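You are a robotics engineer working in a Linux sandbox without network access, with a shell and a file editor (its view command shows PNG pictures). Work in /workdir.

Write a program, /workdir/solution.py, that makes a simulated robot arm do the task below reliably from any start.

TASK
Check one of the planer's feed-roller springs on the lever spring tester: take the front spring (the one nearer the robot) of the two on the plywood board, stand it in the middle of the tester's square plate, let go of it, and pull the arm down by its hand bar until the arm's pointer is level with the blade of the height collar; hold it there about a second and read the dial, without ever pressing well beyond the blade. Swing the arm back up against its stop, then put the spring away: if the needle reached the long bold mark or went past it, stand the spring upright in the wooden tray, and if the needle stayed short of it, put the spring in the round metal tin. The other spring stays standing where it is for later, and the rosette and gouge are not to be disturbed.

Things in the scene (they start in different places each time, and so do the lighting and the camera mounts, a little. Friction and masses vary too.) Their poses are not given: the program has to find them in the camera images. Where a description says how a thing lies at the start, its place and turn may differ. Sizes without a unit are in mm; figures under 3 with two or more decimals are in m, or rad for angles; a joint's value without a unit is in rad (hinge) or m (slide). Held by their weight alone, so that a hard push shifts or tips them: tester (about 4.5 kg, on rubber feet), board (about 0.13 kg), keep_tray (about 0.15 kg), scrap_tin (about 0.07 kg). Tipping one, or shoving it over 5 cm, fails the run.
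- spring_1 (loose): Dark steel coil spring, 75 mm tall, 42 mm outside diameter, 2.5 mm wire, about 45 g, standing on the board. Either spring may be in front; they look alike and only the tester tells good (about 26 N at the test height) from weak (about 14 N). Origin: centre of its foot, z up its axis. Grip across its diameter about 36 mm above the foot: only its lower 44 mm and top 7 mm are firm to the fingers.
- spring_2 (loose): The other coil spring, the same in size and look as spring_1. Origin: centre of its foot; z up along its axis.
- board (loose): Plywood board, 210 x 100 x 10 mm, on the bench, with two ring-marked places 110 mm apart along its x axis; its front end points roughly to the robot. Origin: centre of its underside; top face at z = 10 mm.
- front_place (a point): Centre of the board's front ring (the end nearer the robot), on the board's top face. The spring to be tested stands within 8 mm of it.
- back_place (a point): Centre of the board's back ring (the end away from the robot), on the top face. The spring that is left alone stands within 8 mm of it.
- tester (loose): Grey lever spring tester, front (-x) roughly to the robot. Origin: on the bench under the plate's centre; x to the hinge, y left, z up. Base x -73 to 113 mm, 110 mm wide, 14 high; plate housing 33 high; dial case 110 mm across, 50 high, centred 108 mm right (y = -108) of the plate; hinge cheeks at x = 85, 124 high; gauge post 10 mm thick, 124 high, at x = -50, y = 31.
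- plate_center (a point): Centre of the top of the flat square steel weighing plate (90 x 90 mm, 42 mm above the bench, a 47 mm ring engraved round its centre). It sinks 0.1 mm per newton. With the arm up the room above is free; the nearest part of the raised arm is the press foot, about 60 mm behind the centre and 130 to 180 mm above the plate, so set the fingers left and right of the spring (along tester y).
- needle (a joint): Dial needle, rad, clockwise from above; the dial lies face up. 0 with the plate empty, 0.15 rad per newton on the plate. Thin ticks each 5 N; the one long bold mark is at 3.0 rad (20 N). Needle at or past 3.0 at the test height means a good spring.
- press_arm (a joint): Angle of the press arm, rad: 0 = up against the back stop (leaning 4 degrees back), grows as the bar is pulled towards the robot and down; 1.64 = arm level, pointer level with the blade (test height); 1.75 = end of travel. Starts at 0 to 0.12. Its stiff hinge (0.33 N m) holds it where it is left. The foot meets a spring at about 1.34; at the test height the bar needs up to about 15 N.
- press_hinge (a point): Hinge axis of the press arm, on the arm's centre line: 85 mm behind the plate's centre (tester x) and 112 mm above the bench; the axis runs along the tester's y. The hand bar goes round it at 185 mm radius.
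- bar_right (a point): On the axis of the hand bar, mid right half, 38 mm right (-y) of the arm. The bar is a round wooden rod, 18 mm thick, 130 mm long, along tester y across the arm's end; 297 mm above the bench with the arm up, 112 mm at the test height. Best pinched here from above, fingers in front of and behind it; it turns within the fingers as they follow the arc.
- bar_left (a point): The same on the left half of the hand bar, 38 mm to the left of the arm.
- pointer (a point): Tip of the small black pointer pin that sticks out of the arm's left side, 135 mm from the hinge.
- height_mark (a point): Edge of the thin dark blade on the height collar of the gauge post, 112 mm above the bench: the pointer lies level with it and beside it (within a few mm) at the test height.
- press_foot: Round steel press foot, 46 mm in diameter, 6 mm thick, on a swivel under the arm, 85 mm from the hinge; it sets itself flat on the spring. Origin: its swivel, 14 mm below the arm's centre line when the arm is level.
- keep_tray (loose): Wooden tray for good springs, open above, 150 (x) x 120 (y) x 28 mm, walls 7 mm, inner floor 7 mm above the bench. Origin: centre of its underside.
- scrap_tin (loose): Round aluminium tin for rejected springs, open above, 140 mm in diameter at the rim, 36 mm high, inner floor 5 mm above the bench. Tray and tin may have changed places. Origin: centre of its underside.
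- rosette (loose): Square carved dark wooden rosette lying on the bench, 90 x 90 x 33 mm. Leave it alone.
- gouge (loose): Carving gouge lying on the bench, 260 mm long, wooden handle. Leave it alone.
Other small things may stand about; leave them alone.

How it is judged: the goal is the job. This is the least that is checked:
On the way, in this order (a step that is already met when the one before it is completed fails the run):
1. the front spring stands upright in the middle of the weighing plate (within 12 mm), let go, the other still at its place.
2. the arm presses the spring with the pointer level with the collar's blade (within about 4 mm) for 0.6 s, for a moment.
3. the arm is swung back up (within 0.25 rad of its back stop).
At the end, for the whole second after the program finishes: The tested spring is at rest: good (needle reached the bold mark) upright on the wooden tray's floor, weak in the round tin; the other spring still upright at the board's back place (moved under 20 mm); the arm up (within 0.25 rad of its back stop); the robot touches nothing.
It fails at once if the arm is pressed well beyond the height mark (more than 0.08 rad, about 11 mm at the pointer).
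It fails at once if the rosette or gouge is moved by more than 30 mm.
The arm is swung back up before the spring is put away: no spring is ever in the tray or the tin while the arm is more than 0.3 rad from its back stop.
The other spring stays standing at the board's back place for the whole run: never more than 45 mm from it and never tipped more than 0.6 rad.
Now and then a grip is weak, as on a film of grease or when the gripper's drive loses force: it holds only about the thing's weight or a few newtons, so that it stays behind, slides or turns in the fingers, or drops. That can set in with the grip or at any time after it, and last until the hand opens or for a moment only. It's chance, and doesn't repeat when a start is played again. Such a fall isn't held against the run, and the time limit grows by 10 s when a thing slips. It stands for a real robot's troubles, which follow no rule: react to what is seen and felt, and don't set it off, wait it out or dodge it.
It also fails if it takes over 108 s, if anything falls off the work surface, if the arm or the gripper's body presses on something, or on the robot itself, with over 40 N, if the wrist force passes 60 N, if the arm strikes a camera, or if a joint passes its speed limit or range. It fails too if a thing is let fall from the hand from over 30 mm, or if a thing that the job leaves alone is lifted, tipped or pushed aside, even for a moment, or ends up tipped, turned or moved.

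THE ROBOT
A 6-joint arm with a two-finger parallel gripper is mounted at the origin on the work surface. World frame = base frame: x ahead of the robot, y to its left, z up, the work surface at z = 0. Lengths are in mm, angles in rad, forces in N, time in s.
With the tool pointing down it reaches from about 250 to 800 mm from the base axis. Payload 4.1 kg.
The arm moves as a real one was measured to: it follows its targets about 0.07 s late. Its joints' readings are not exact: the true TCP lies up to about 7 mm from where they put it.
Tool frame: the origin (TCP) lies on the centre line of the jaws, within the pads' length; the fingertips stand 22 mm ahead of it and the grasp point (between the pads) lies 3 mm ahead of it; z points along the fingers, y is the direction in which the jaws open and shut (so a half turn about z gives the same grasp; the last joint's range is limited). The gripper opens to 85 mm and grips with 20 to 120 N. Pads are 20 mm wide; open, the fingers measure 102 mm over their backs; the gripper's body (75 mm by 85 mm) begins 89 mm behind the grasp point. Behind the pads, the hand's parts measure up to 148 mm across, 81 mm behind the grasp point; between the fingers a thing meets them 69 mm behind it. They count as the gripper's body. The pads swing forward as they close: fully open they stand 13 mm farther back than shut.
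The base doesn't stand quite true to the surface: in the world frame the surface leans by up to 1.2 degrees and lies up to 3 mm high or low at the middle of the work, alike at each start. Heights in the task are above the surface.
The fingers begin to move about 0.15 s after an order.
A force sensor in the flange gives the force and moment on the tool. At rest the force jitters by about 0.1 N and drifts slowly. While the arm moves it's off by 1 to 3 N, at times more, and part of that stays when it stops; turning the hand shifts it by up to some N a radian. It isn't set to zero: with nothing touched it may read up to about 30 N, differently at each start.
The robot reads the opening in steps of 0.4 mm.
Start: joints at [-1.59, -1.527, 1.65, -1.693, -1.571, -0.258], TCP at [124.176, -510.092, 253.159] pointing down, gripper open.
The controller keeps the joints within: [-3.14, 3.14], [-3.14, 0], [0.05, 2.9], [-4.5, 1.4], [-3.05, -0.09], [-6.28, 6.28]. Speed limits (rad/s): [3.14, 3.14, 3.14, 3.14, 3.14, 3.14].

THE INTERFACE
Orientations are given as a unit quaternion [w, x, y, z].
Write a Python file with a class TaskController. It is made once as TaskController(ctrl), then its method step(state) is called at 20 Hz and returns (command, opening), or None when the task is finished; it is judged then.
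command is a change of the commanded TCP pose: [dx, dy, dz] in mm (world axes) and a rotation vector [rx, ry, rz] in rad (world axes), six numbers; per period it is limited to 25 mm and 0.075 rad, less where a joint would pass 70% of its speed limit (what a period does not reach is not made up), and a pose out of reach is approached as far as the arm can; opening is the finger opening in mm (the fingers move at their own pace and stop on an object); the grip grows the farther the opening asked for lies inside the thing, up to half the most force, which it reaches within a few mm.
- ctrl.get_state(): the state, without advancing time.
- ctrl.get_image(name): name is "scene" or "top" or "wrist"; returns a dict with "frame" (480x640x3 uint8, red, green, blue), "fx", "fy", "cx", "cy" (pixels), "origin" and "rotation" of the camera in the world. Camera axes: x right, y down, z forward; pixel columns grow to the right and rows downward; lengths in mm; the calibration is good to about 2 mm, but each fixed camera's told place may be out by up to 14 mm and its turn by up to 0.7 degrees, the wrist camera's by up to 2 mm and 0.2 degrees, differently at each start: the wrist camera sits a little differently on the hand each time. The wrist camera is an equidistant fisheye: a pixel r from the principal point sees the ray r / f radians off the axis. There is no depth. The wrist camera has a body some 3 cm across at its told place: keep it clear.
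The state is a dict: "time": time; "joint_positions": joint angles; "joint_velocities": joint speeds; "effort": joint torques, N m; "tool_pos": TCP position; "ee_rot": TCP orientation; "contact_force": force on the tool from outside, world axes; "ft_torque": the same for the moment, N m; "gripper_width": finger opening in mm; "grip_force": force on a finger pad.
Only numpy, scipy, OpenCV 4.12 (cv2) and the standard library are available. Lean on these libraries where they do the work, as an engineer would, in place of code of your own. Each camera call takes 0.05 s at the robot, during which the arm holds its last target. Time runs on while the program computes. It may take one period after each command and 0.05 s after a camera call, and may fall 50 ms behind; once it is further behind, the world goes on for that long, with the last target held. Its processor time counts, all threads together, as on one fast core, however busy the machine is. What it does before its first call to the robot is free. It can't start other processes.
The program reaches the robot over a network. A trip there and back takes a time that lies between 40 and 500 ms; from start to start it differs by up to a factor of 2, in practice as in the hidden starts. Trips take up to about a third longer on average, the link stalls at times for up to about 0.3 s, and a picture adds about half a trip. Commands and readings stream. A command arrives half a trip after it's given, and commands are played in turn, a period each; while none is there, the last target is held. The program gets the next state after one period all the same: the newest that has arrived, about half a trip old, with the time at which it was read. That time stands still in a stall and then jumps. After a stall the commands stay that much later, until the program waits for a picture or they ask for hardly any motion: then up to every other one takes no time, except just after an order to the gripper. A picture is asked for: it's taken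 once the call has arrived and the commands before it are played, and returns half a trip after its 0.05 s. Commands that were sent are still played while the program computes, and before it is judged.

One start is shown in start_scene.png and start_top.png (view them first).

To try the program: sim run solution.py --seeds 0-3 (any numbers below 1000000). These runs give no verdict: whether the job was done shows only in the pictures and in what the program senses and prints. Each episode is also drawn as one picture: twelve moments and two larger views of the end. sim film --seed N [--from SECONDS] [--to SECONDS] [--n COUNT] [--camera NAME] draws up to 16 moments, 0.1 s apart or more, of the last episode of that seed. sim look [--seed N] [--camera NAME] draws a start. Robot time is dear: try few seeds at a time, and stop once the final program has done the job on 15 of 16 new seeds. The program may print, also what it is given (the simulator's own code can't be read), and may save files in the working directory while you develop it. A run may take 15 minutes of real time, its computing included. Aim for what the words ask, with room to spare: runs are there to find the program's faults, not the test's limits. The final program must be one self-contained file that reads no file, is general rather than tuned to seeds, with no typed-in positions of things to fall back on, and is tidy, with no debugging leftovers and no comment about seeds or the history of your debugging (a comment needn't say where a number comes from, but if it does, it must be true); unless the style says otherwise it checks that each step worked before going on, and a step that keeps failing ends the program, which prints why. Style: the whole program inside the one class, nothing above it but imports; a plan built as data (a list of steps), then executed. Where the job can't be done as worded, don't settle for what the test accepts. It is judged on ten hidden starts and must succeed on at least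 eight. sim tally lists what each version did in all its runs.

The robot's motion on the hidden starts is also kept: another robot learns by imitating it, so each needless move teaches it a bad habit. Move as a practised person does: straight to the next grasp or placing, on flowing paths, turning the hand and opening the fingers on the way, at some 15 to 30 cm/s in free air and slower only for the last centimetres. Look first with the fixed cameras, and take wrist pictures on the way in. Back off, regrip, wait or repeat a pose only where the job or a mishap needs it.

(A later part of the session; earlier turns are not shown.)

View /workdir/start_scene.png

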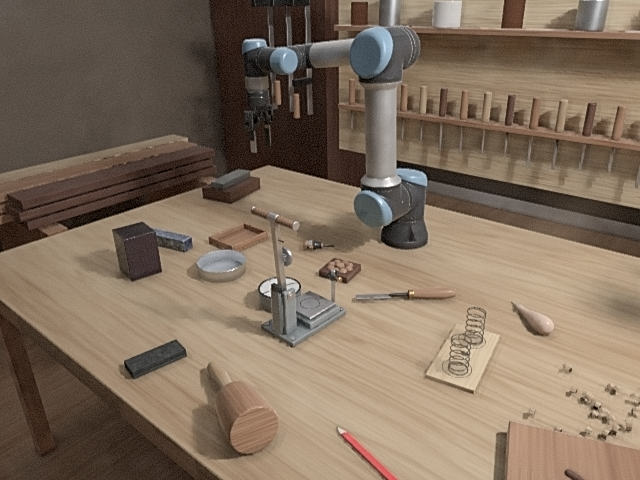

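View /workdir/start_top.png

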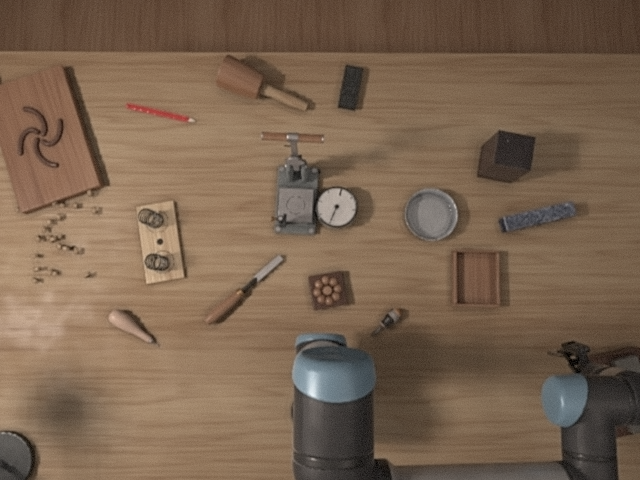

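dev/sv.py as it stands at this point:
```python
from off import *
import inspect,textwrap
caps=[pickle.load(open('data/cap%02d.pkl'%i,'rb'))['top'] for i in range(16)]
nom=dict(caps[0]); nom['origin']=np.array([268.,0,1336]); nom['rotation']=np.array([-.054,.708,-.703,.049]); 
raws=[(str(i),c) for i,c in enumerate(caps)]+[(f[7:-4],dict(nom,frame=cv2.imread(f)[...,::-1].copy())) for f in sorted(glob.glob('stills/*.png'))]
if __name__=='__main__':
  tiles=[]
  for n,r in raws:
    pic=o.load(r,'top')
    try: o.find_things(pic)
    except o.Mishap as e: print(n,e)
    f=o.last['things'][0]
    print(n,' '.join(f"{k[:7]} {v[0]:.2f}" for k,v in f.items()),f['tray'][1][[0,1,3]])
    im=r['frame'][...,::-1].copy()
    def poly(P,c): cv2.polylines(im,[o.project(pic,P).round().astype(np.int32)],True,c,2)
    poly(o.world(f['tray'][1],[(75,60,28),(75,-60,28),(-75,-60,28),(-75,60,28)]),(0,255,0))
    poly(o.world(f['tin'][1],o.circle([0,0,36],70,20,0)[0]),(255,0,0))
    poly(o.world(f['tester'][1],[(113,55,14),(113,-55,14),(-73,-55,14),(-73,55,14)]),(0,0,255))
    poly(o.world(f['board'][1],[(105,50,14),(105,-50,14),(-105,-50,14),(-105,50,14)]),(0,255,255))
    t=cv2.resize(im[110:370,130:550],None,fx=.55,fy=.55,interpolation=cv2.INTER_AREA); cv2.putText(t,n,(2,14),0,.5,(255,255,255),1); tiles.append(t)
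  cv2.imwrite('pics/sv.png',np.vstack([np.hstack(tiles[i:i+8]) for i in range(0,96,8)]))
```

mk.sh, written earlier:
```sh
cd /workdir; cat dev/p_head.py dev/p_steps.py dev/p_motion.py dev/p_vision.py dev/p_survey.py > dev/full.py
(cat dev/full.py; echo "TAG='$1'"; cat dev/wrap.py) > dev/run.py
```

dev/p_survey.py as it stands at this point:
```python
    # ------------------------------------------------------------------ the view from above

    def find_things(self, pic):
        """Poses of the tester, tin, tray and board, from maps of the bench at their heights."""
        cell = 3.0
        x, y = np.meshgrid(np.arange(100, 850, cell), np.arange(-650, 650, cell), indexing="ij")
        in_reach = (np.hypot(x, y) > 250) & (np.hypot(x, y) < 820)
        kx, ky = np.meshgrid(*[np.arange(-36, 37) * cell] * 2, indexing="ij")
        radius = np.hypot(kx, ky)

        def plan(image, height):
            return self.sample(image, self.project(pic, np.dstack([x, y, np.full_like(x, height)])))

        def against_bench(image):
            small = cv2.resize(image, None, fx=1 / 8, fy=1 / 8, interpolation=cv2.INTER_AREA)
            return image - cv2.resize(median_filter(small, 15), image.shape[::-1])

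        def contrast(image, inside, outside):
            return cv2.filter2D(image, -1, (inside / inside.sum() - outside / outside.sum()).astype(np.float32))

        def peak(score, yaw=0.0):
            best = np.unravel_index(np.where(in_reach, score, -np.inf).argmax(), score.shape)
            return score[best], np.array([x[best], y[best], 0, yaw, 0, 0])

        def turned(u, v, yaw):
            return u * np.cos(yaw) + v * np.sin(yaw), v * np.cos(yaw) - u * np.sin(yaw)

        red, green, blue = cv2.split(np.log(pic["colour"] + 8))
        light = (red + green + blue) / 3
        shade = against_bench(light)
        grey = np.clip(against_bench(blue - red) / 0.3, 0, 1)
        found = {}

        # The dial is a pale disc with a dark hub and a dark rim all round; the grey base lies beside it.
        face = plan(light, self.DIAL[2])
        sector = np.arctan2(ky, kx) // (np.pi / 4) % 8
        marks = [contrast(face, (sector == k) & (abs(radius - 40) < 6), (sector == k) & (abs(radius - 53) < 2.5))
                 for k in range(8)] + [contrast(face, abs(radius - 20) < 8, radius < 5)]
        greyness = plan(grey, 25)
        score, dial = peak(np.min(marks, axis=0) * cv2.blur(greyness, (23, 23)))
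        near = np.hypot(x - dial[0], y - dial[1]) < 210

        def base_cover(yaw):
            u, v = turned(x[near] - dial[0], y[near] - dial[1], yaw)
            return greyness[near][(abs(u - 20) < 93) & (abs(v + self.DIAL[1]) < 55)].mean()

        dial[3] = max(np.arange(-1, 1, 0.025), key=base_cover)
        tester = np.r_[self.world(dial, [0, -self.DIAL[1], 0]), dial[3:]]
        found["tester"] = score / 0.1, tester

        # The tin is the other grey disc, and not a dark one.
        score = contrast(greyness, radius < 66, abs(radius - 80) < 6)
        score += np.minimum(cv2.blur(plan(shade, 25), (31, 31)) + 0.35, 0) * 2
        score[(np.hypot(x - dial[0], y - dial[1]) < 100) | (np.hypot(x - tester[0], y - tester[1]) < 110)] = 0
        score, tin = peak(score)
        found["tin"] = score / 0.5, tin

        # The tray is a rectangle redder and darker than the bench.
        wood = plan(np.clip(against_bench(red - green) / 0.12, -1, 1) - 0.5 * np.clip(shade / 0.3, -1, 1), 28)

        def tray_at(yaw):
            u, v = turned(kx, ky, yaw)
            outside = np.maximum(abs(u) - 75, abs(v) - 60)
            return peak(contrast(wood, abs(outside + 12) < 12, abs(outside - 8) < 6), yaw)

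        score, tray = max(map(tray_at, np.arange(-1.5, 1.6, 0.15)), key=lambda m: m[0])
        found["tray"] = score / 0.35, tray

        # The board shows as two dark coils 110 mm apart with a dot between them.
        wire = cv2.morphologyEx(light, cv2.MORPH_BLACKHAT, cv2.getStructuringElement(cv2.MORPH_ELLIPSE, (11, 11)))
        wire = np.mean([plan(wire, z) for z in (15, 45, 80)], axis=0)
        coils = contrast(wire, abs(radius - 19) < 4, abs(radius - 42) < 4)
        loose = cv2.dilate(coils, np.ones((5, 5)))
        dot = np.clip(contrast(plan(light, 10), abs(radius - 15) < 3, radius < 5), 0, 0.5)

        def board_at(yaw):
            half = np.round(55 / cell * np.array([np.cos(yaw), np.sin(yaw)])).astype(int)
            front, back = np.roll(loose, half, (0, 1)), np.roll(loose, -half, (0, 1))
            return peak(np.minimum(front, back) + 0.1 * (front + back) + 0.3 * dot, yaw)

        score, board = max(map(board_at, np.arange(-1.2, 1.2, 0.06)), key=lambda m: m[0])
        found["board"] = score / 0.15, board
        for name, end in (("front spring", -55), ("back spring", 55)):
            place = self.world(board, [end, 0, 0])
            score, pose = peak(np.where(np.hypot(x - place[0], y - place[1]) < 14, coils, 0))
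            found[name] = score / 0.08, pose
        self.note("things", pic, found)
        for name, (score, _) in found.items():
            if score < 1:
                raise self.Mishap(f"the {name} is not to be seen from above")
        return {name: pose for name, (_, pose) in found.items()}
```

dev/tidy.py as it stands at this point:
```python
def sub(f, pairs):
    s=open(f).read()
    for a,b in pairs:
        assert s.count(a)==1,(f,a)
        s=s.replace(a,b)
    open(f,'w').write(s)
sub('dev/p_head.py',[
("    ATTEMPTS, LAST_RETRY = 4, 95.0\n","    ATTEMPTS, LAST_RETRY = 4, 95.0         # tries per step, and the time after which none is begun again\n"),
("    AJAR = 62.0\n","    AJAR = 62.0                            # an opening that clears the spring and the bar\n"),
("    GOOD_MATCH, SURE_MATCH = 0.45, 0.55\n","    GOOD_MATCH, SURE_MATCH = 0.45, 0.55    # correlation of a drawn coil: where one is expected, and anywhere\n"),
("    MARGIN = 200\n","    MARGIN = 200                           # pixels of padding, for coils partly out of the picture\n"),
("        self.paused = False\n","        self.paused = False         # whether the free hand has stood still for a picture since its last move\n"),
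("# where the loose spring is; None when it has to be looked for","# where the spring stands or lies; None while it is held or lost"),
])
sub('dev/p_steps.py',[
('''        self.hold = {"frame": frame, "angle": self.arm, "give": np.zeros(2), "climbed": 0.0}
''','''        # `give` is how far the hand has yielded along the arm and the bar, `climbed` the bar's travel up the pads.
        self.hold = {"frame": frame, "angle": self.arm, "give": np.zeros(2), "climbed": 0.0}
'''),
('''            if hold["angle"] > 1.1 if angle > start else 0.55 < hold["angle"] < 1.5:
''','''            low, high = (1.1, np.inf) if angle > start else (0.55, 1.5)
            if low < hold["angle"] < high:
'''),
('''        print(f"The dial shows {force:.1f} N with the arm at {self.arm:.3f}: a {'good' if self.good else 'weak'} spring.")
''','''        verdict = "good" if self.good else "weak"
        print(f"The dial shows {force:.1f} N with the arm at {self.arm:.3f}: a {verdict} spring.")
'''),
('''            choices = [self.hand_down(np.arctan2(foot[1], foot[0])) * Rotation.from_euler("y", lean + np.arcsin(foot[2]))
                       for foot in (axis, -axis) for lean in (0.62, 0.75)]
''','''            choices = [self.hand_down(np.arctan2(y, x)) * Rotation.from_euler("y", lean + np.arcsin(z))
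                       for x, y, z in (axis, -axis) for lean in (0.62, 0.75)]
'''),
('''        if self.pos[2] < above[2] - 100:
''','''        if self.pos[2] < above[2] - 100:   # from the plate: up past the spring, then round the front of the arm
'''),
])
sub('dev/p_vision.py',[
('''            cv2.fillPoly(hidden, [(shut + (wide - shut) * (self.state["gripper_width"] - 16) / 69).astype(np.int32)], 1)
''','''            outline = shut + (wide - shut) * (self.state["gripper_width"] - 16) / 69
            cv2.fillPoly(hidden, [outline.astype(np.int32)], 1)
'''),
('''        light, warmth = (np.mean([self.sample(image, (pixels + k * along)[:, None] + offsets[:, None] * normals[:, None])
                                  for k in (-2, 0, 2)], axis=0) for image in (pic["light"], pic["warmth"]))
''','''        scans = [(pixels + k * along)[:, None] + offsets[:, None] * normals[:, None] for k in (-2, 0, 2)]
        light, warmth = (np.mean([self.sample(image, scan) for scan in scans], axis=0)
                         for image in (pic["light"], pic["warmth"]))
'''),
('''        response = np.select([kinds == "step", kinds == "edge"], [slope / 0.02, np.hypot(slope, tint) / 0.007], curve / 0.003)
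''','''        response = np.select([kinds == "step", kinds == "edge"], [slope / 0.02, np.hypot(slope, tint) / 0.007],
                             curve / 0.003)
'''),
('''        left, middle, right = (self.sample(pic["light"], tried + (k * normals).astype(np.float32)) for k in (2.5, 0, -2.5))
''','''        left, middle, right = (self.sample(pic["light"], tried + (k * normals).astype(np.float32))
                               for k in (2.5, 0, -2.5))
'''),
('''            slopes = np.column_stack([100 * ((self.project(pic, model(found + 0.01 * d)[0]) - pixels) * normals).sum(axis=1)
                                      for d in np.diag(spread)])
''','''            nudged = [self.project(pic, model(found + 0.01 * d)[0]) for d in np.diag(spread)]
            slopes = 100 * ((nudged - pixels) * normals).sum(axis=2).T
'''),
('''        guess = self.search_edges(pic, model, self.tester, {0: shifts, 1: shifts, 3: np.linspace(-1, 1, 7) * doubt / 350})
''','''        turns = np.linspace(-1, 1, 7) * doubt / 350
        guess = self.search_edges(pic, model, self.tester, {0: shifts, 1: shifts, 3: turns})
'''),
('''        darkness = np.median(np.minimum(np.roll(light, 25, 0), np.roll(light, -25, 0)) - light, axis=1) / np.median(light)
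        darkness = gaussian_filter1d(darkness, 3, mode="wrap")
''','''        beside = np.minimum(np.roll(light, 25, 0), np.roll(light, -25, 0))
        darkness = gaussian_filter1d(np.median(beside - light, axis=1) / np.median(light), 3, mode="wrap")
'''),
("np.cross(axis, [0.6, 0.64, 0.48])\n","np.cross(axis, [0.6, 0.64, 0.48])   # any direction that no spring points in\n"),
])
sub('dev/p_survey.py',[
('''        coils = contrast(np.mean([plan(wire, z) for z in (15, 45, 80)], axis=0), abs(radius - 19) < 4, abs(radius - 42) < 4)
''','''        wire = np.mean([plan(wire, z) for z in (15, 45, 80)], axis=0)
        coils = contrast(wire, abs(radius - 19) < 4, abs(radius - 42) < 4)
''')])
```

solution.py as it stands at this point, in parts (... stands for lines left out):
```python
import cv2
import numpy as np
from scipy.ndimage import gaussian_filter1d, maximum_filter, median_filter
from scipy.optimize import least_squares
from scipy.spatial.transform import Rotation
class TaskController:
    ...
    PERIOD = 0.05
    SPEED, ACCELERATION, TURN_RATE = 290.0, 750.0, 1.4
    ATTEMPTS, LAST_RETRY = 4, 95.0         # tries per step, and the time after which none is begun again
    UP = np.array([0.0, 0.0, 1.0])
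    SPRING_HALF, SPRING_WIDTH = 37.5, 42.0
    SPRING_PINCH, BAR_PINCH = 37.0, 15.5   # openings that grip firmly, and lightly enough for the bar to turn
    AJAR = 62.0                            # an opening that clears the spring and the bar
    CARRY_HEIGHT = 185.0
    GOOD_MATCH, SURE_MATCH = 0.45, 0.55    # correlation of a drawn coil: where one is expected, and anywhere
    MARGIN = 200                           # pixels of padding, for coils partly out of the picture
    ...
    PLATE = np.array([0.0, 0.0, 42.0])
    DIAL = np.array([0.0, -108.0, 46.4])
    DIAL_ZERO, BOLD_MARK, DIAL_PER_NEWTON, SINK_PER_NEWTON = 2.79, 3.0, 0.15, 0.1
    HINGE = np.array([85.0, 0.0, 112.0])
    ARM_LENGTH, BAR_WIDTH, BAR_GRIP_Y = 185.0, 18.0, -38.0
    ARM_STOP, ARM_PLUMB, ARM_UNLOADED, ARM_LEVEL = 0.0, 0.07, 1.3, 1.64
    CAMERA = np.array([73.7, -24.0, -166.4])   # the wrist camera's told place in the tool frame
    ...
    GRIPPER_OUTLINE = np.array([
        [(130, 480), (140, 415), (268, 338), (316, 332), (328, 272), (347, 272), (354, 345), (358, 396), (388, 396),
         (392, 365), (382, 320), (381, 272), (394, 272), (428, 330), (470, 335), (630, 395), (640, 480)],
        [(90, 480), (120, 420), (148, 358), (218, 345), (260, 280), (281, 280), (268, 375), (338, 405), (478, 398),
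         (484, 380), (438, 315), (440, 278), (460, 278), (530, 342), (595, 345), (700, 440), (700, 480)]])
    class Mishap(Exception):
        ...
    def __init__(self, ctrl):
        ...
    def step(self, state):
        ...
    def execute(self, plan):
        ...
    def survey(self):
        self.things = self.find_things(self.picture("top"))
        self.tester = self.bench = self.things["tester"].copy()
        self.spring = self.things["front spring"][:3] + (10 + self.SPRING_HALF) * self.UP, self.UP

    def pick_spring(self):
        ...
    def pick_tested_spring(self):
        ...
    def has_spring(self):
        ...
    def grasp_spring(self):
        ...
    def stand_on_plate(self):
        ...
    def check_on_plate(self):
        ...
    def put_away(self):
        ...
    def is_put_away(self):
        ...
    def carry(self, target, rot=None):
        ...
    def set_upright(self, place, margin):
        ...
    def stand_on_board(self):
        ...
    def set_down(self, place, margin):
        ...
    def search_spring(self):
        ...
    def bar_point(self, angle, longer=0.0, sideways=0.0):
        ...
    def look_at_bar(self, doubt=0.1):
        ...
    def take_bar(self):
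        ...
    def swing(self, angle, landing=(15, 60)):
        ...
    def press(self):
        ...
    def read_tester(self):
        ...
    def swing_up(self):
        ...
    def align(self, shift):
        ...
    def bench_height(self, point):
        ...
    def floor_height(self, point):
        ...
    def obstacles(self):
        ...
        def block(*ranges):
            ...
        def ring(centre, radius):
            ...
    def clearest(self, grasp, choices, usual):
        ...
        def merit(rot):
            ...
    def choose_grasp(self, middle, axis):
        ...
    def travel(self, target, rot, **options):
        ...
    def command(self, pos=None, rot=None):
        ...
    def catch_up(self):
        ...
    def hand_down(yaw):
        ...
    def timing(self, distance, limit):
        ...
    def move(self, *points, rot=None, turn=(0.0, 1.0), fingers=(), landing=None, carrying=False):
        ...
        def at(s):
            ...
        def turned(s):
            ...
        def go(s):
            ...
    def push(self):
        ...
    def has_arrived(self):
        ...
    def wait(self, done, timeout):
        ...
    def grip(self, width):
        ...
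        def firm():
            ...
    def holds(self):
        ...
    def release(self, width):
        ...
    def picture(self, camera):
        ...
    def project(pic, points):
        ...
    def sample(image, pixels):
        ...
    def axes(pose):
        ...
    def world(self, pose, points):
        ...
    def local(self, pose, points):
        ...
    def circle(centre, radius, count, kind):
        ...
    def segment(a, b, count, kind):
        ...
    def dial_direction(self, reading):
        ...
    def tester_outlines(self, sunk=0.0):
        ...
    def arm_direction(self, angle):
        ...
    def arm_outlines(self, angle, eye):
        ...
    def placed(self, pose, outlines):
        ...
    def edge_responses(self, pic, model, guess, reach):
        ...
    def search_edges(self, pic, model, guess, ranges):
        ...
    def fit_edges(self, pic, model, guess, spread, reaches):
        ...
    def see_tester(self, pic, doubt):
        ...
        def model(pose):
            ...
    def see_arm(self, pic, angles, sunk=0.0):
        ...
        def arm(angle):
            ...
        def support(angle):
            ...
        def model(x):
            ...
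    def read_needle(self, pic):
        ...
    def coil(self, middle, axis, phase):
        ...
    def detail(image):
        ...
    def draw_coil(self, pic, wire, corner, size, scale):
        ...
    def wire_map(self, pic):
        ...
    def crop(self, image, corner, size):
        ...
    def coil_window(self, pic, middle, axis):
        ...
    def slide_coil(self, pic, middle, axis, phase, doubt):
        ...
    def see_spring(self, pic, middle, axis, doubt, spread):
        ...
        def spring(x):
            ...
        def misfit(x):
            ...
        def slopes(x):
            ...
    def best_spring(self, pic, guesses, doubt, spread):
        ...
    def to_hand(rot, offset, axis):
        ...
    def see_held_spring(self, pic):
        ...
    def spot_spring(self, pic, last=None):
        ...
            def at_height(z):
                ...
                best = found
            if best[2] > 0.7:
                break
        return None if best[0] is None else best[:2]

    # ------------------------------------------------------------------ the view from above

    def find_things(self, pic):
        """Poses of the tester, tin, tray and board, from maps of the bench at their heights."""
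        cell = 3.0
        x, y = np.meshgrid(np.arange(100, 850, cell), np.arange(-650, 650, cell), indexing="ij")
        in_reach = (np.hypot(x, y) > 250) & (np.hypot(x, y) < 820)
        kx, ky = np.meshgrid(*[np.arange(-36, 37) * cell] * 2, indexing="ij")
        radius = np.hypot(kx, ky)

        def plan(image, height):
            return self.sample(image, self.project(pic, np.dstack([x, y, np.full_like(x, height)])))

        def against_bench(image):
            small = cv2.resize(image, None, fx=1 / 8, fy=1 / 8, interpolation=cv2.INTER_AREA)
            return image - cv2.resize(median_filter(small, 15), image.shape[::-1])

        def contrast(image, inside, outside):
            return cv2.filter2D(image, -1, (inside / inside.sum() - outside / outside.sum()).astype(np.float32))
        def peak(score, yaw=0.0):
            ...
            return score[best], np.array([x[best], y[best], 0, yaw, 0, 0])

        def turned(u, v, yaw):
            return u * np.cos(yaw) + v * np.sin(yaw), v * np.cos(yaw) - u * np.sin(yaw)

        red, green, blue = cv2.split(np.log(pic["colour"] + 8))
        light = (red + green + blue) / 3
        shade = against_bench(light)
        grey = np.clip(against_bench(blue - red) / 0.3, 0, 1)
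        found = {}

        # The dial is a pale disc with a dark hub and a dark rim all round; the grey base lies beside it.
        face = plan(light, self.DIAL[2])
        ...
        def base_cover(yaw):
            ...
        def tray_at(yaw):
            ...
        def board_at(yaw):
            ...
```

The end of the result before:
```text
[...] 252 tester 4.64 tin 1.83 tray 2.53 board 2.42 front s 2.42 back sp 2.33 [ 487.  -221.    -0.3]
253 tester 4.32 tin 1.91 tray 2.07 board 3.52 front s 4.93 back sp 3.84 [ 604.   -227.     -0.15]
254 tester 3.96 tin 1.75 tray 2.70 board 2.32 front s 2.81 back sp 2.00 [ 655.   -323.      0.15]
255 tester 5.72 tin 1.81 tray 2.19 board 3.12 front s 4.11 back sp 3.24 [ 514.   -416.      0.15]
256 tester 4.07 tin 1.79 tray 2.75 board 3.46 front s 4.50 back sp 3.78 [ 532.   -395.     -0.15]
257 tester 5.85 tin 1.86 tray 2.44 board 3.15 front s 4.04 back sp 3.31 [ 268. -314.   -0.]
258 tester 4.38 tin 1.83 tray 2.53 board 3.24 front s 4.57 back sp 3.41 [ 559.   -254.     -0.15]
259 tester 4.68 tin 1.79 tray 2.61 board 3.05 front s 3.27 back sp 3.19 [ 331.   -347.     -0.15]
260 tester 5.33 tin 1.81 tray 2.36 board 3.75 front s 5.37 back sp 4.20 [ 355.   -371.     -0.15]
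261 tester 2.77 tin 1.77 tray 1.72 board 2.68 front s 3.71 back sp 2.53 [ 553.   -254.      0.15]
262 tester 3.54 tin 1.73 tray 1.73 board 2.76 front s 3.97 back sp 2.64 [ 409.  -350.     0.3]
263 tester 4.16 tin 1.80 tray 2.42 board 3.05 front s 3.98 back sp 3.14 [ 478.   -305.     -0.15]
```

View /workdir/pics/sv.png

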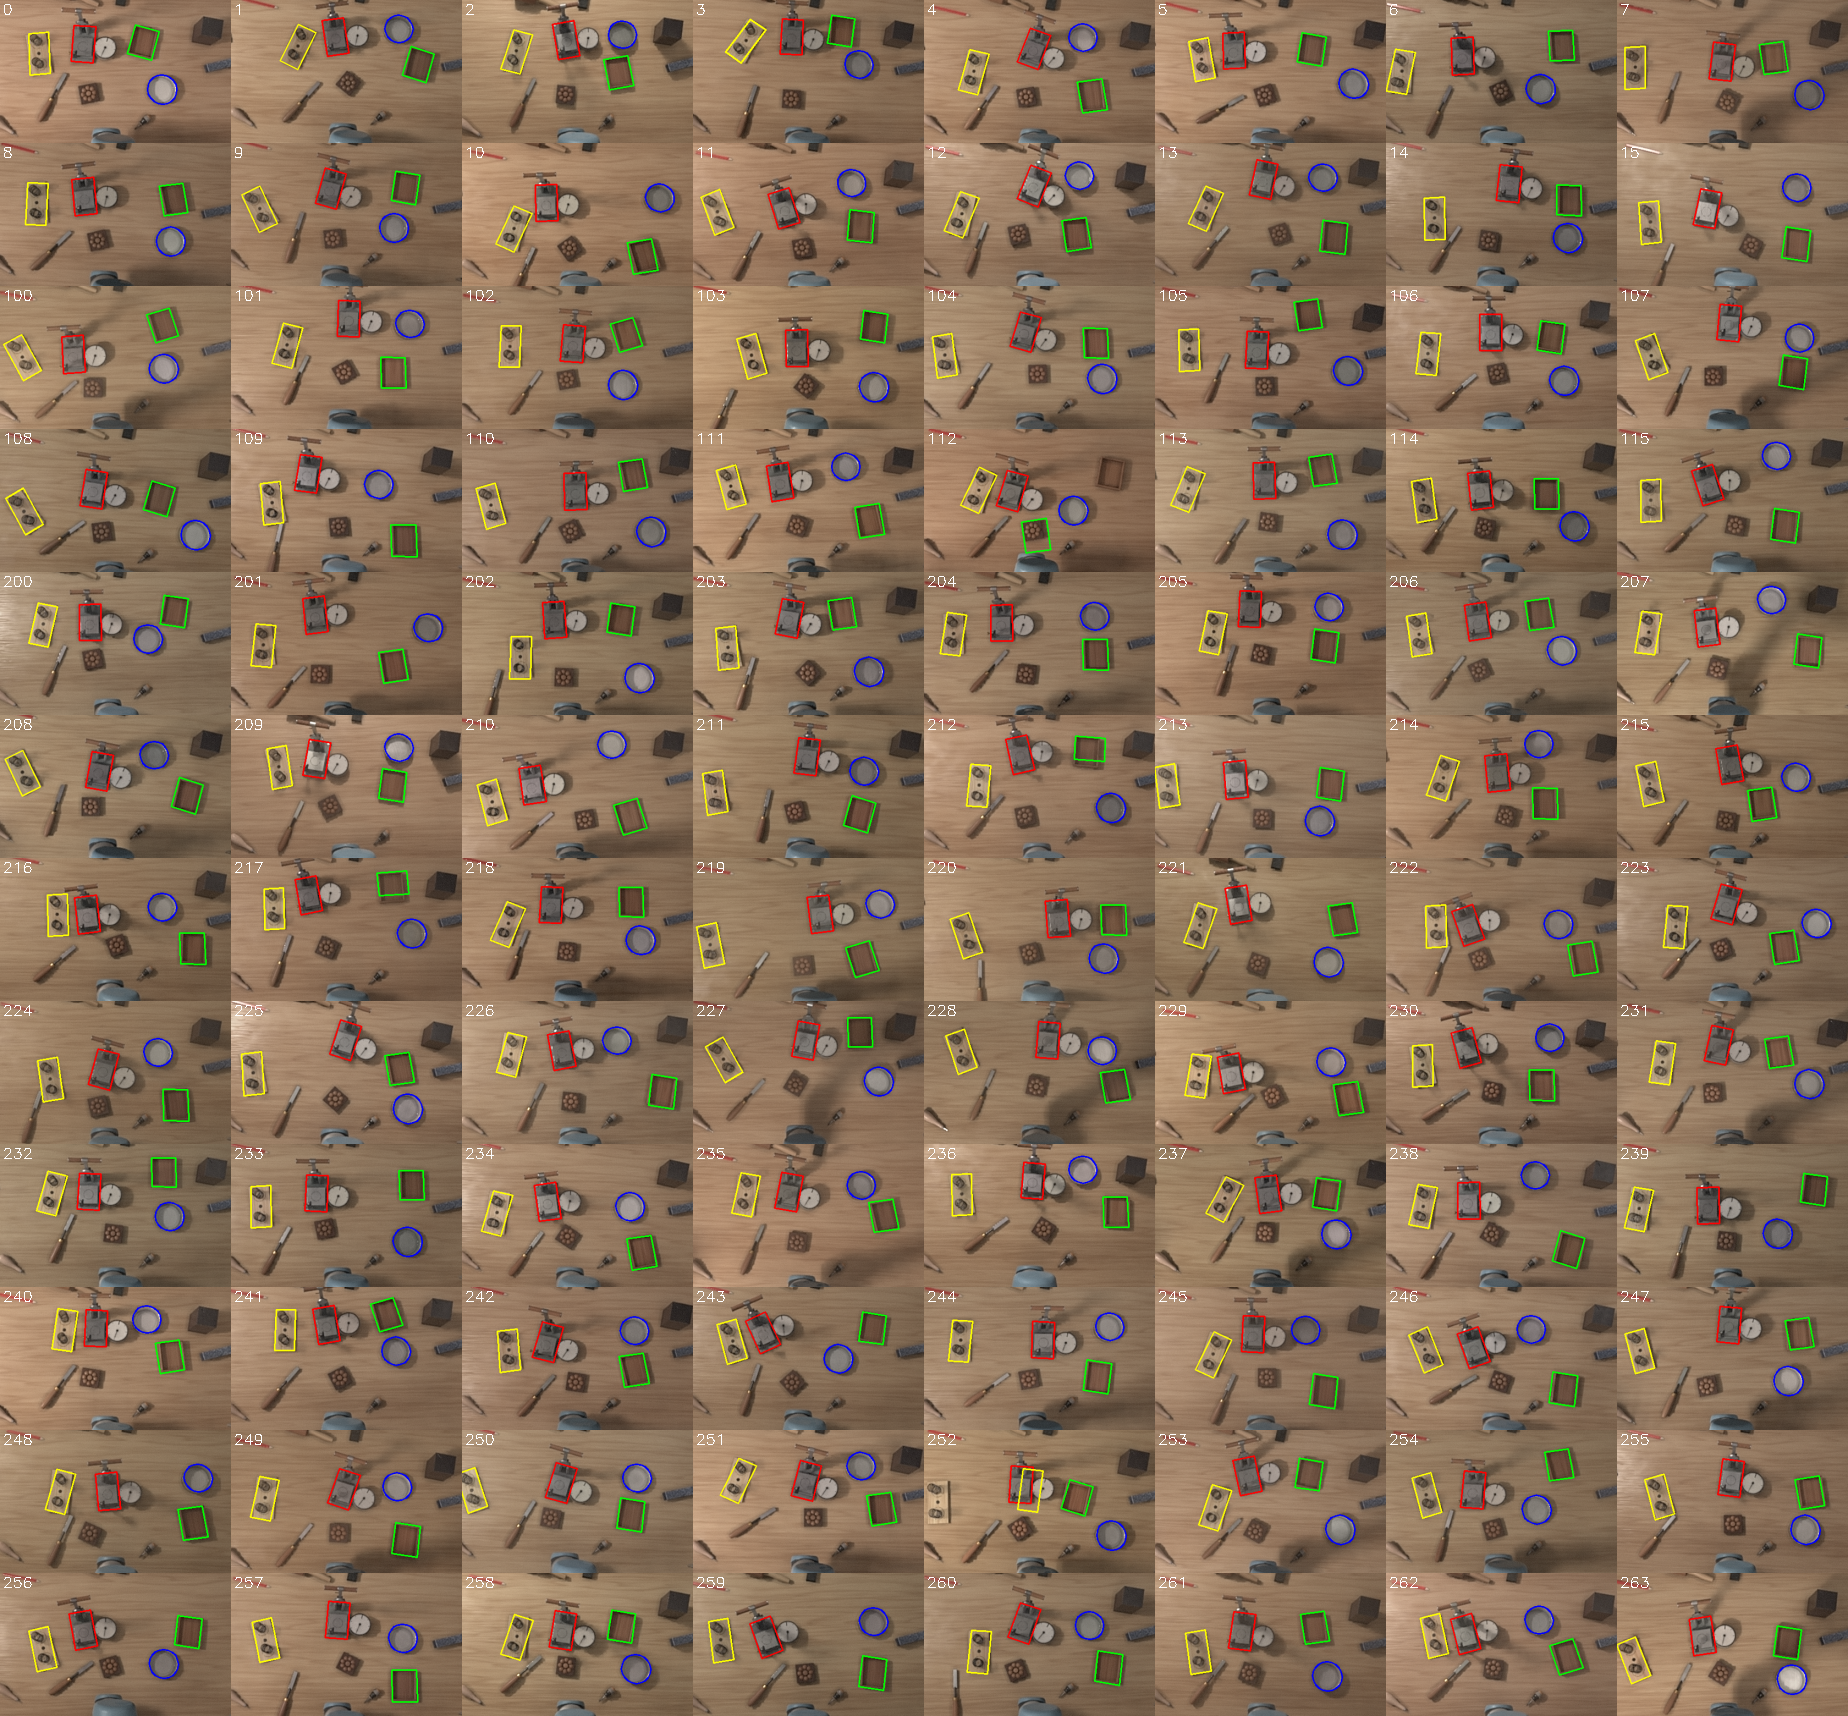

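```bash
cd /workdir; cat > dev/sv2.py <<'E'
from sv import *
import full,re
src=textwrap.dedent(inspect.getsource(TaskController.find_things)).replace('    self.note("things", pic, found)','    return locals()')
ns=dict(vars(full)); exec(src,ns); ft=ns['find_things']
if __name__=='__main__':
  T=[]
  for n,r in raws:
    if n not in '112 212 217 252 7 228 261 262 9 11'.split(): continue
    L=ft(o,o.load(r,'top'))
    pl=L['plan']; 
    ims=[L['wood']*.4+.4, pl(L['light'],28)-L['light'].mean()+.5, pl(L['against_bench'](L['red']-L['green']),28)*3+.5, pl(L['against_bench'](L['green']-L['blue']),10)*3+.5]
    T.append(np.hstack([np.clip(i[::-1,::-1][20:230,40:400],0,1)*255 for i in ims]))
  cv2.imwrite('pics/sv2.png',np.vstack(T[:8]).astype(np.uint8))
E
python dev/sv2.py
```

View /workdir/pics/sv2.png

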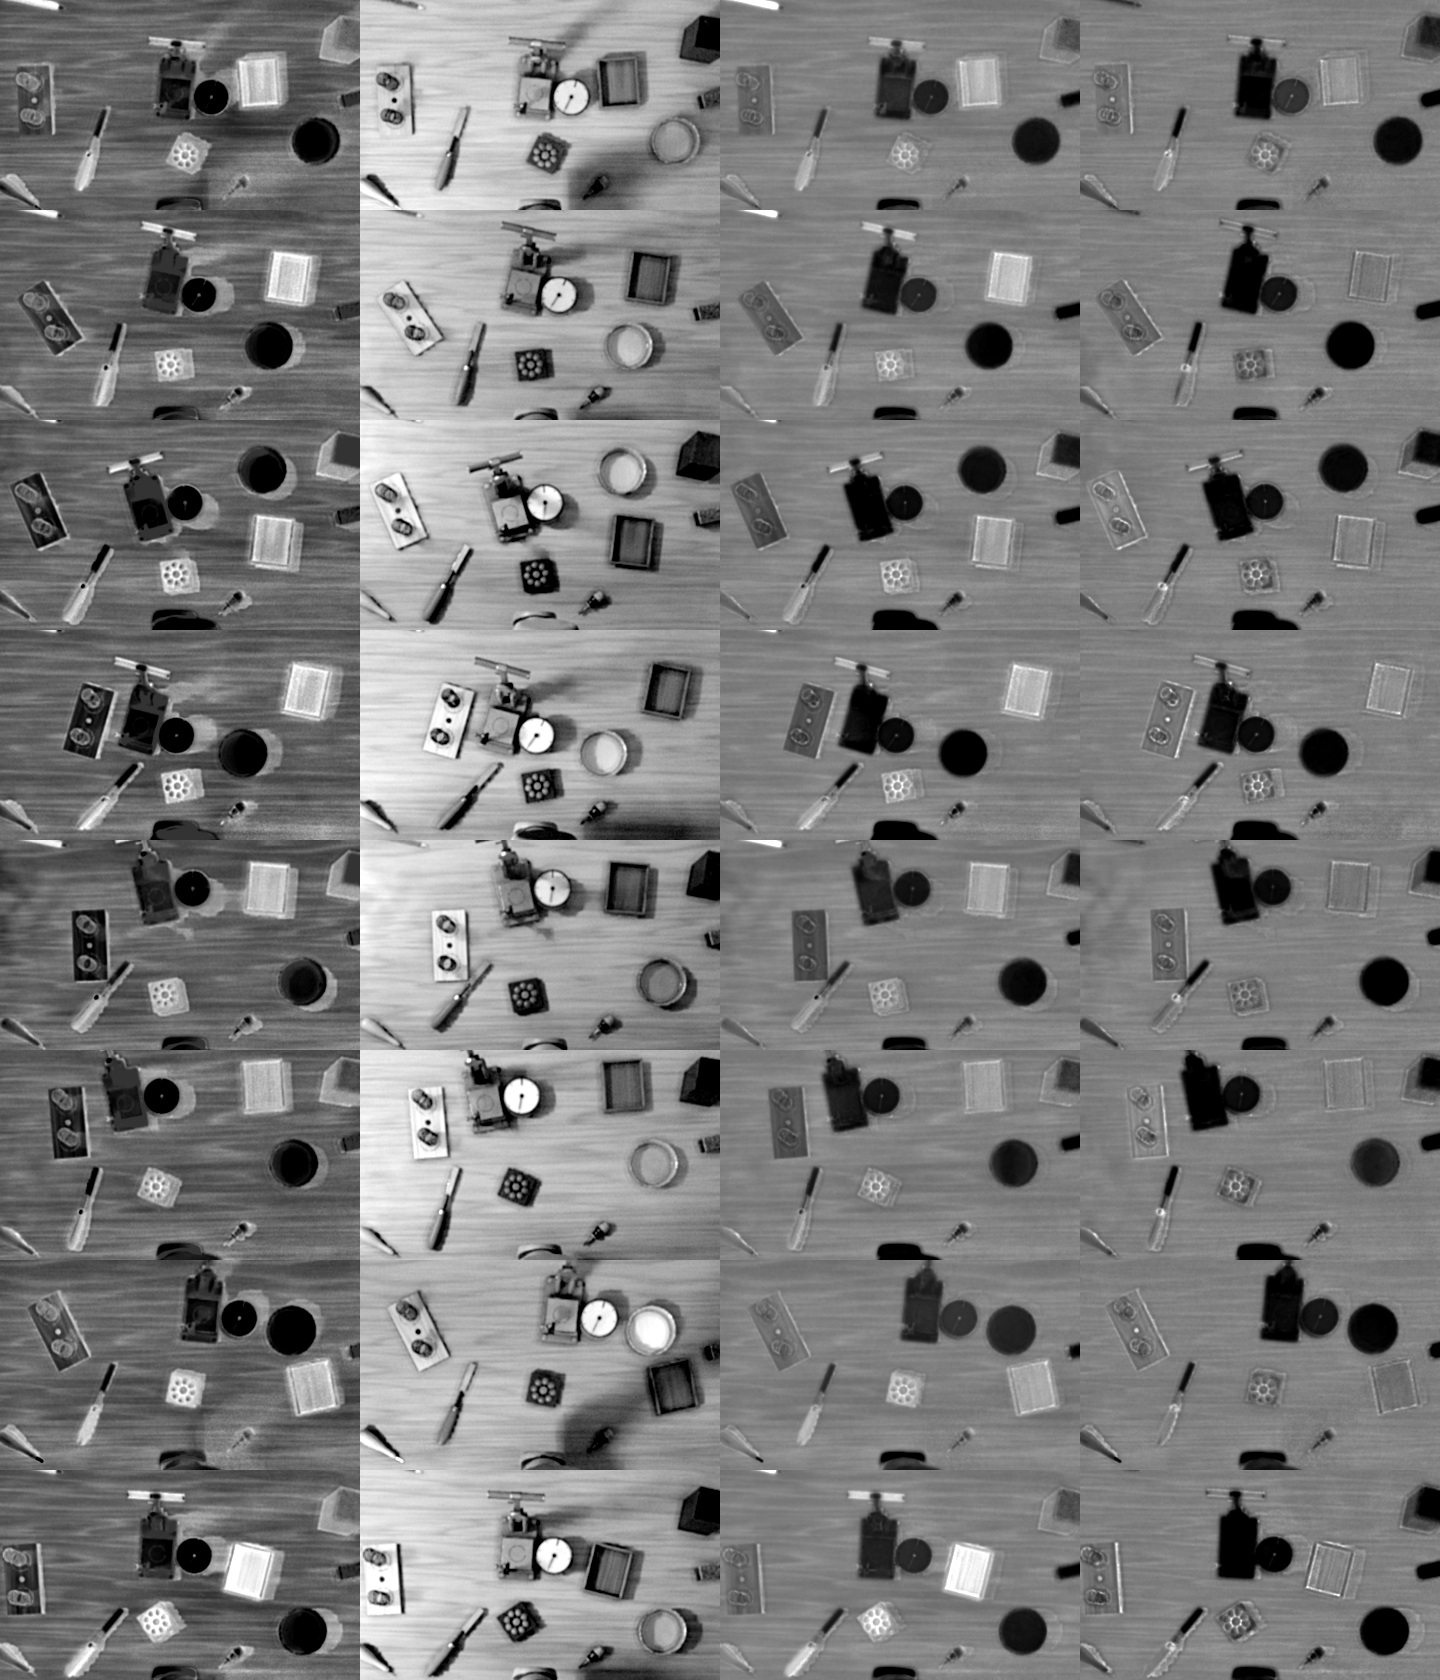

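```bash
cd /workdir; cat > dev/tidy2.py <<'E'
exec(open('dev/tidy.py').read().split("sub('dev/p_head.py'")[0])
sub('dev/p_survey.py',[
('''        # The tray is a rectangle redder and darker than the bench.
        wood = plan(np.clip(against_bench(red - green) / 0.12, -1, 1) - 0.5 * np.clip(shade / 0.3, -1, 1), 28)
''','''        # The tray is a rectangle redder than the bench along each of its four sides.
        redness = plan(np.clip(against_bench(red - green) / 0.15, 0, 1), 28)
'''),
('''            outside = np.maximum(abs(u) - 75, abs(v) - 60)
            return peak(contrast(wood, abs(outside + 12) < 12, abs(outside - 8) < 6), yaw)
''','''            beyond = np.array([u - 75, -u - 75, v - 60, -v - 60])
            outside, side = beyond.max(axis=0), beyond.argmax(axis=0)
            sides = [contrast(redness, (side == k) & (abs(outside + 6) < 6), (side == k) & (abs(outside - 6) < 6))
                     for k in range(4)]
            return peak(np.min(sides, axis=0) + 0.25 * np.mean(sides, axis=0), yaw)
'''),
('found["tray"] = score / 0.35, tray','found["tray"] = score / 0.25, tray'),
("# The board shows as two dark coils 110 mm apart with a dot between them.","# The board shows as two dark coils 110 mm apart with a dot between them, on a ground that is not grey."),
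('''        def board_at(yaw):
''','''        ground = cv2.blur(greyness, (21, 21))

        def board_at(yaw):
'''),
("+ 0.3 * dot, yaw)","+ 0.3 * dot - 0.4 * ground, yaw)"),
("radius < 5), 0, 0.5)\n\n","radius < 5), 0, 0.5)\n"),
])
E
python dev/tidy2.py; sh dev/mk.sh g; cat > dev/sv3.py <<'E'
from sv2 import *
R=[]
for n,r in raws:
    pic=o.load(r,'top'); t=time.process_time(); L=ft(o,pic); t=time.process_time()-t
    f=L['found']; x,y=L['x'],L['y']; full_r=L['in_reach'].copy(); out=[]
    for name,fn,ang,k in (('tray','tray_at',np.arange(-1.5,1.6,.15),.25),('board','board_at',np.arange(-1.2,1.2,.06),.15)):
        p=f[name][1]; L['in_reach'][:]=full_r&(np.hypot(x-p[0],y-p[1])>45)
        s,q=max(map(L[fn],ang),key=lambda m:m[0]); out+=[f[name][0],s/k]
        L['in_reach'][:]=full_r
    p=f['tray'][1]; alt=max(L['tray_at'](p[3]+1.57+d)[0] for d in (-.1,0,.1))/.25
    R.append([int(n),*out,alt,p[3],t])
R=np.array(R); print('seed tray second board second alt yaw t')
for c,d in ((1,2),(3,4),(1,5)): print(R[np.argsort(R[:,c]/np.maximum(R[:,d],.01))[:6]])
print(R.min(0),R.max(0))
E
python dev/sv3.py; python dev/sv.py | grep -i "not"
```

View /workdir/pics/sv.png

```text
seed tray second board second alt yaw t
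[[ 10.     1.02   0.38   3.29   2.14   0.6    0.3    0.5 ]
 [109.     1.13   0.38   3.07   1.45   0.4   -0.15   0.49]
 [111.     1.44   0.48   2.7    1.74   0.63   0.15   0.52]
 [262.     1.1    0.36   2.64   1.77   0.47   0.3    0.59]
 [201.     2.     0.66   2.36   1.95   0.78   0.3    0.56]
 [ 11.     0.84   0.27   2.02   1.9    0.21  -0.3    0.49]]
[[252.     2.14   0.54   1.79   1.79   0.94  -0.3    0.53]
 [219.     1.61   0.29   1.78   1.76   0.58   0.3    0.57]
 [107.     2.12   0.34   2.33   2.3    0.51  -0.15   0.51]
 [  9.     1.63   0.3    1.36   1.33   0.46  -0.15   0.52]
 [204.     2.23   0.31   2.18   2.11   0.67  -0.     0.58]
 [100.     1.28   0.27   1.81   1.75   0.44   0.3    0.49]]
[[ 10.     1.02   0.38   3.29   2.14   0.6    0.3    0.5 ]
 [ 14.     1.39   0.27   3.1    1.49   0.65   0.15   0.49]
 [239.     1.55   0.39   2.17   1.99   0.72  -0.     0.58]
 [  4.     1.01   0.26   2.78   1.93   0.47   0.3    0.51]
 [238.     1.29   0.25   2.63   1.63   0.58  -0.45   0.59]
 [223.     1.97   0.33   3.05   1.69   0.88  -0.     0.55]]
[ 0.    0.65  0.16  1.36  1.1   0.21 -0.45  0.48] [263.     2.34   0.66   3.62   2.34   0.94   0.3    0.61]
11 the tray is not to be seen from above
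212 the tray is not to be seen from above
214 the tray is not to be seen from above
217 the tray is not to be seen from above
228 the tray is not to be seen from above
235 the tray is not to be seen from above
```

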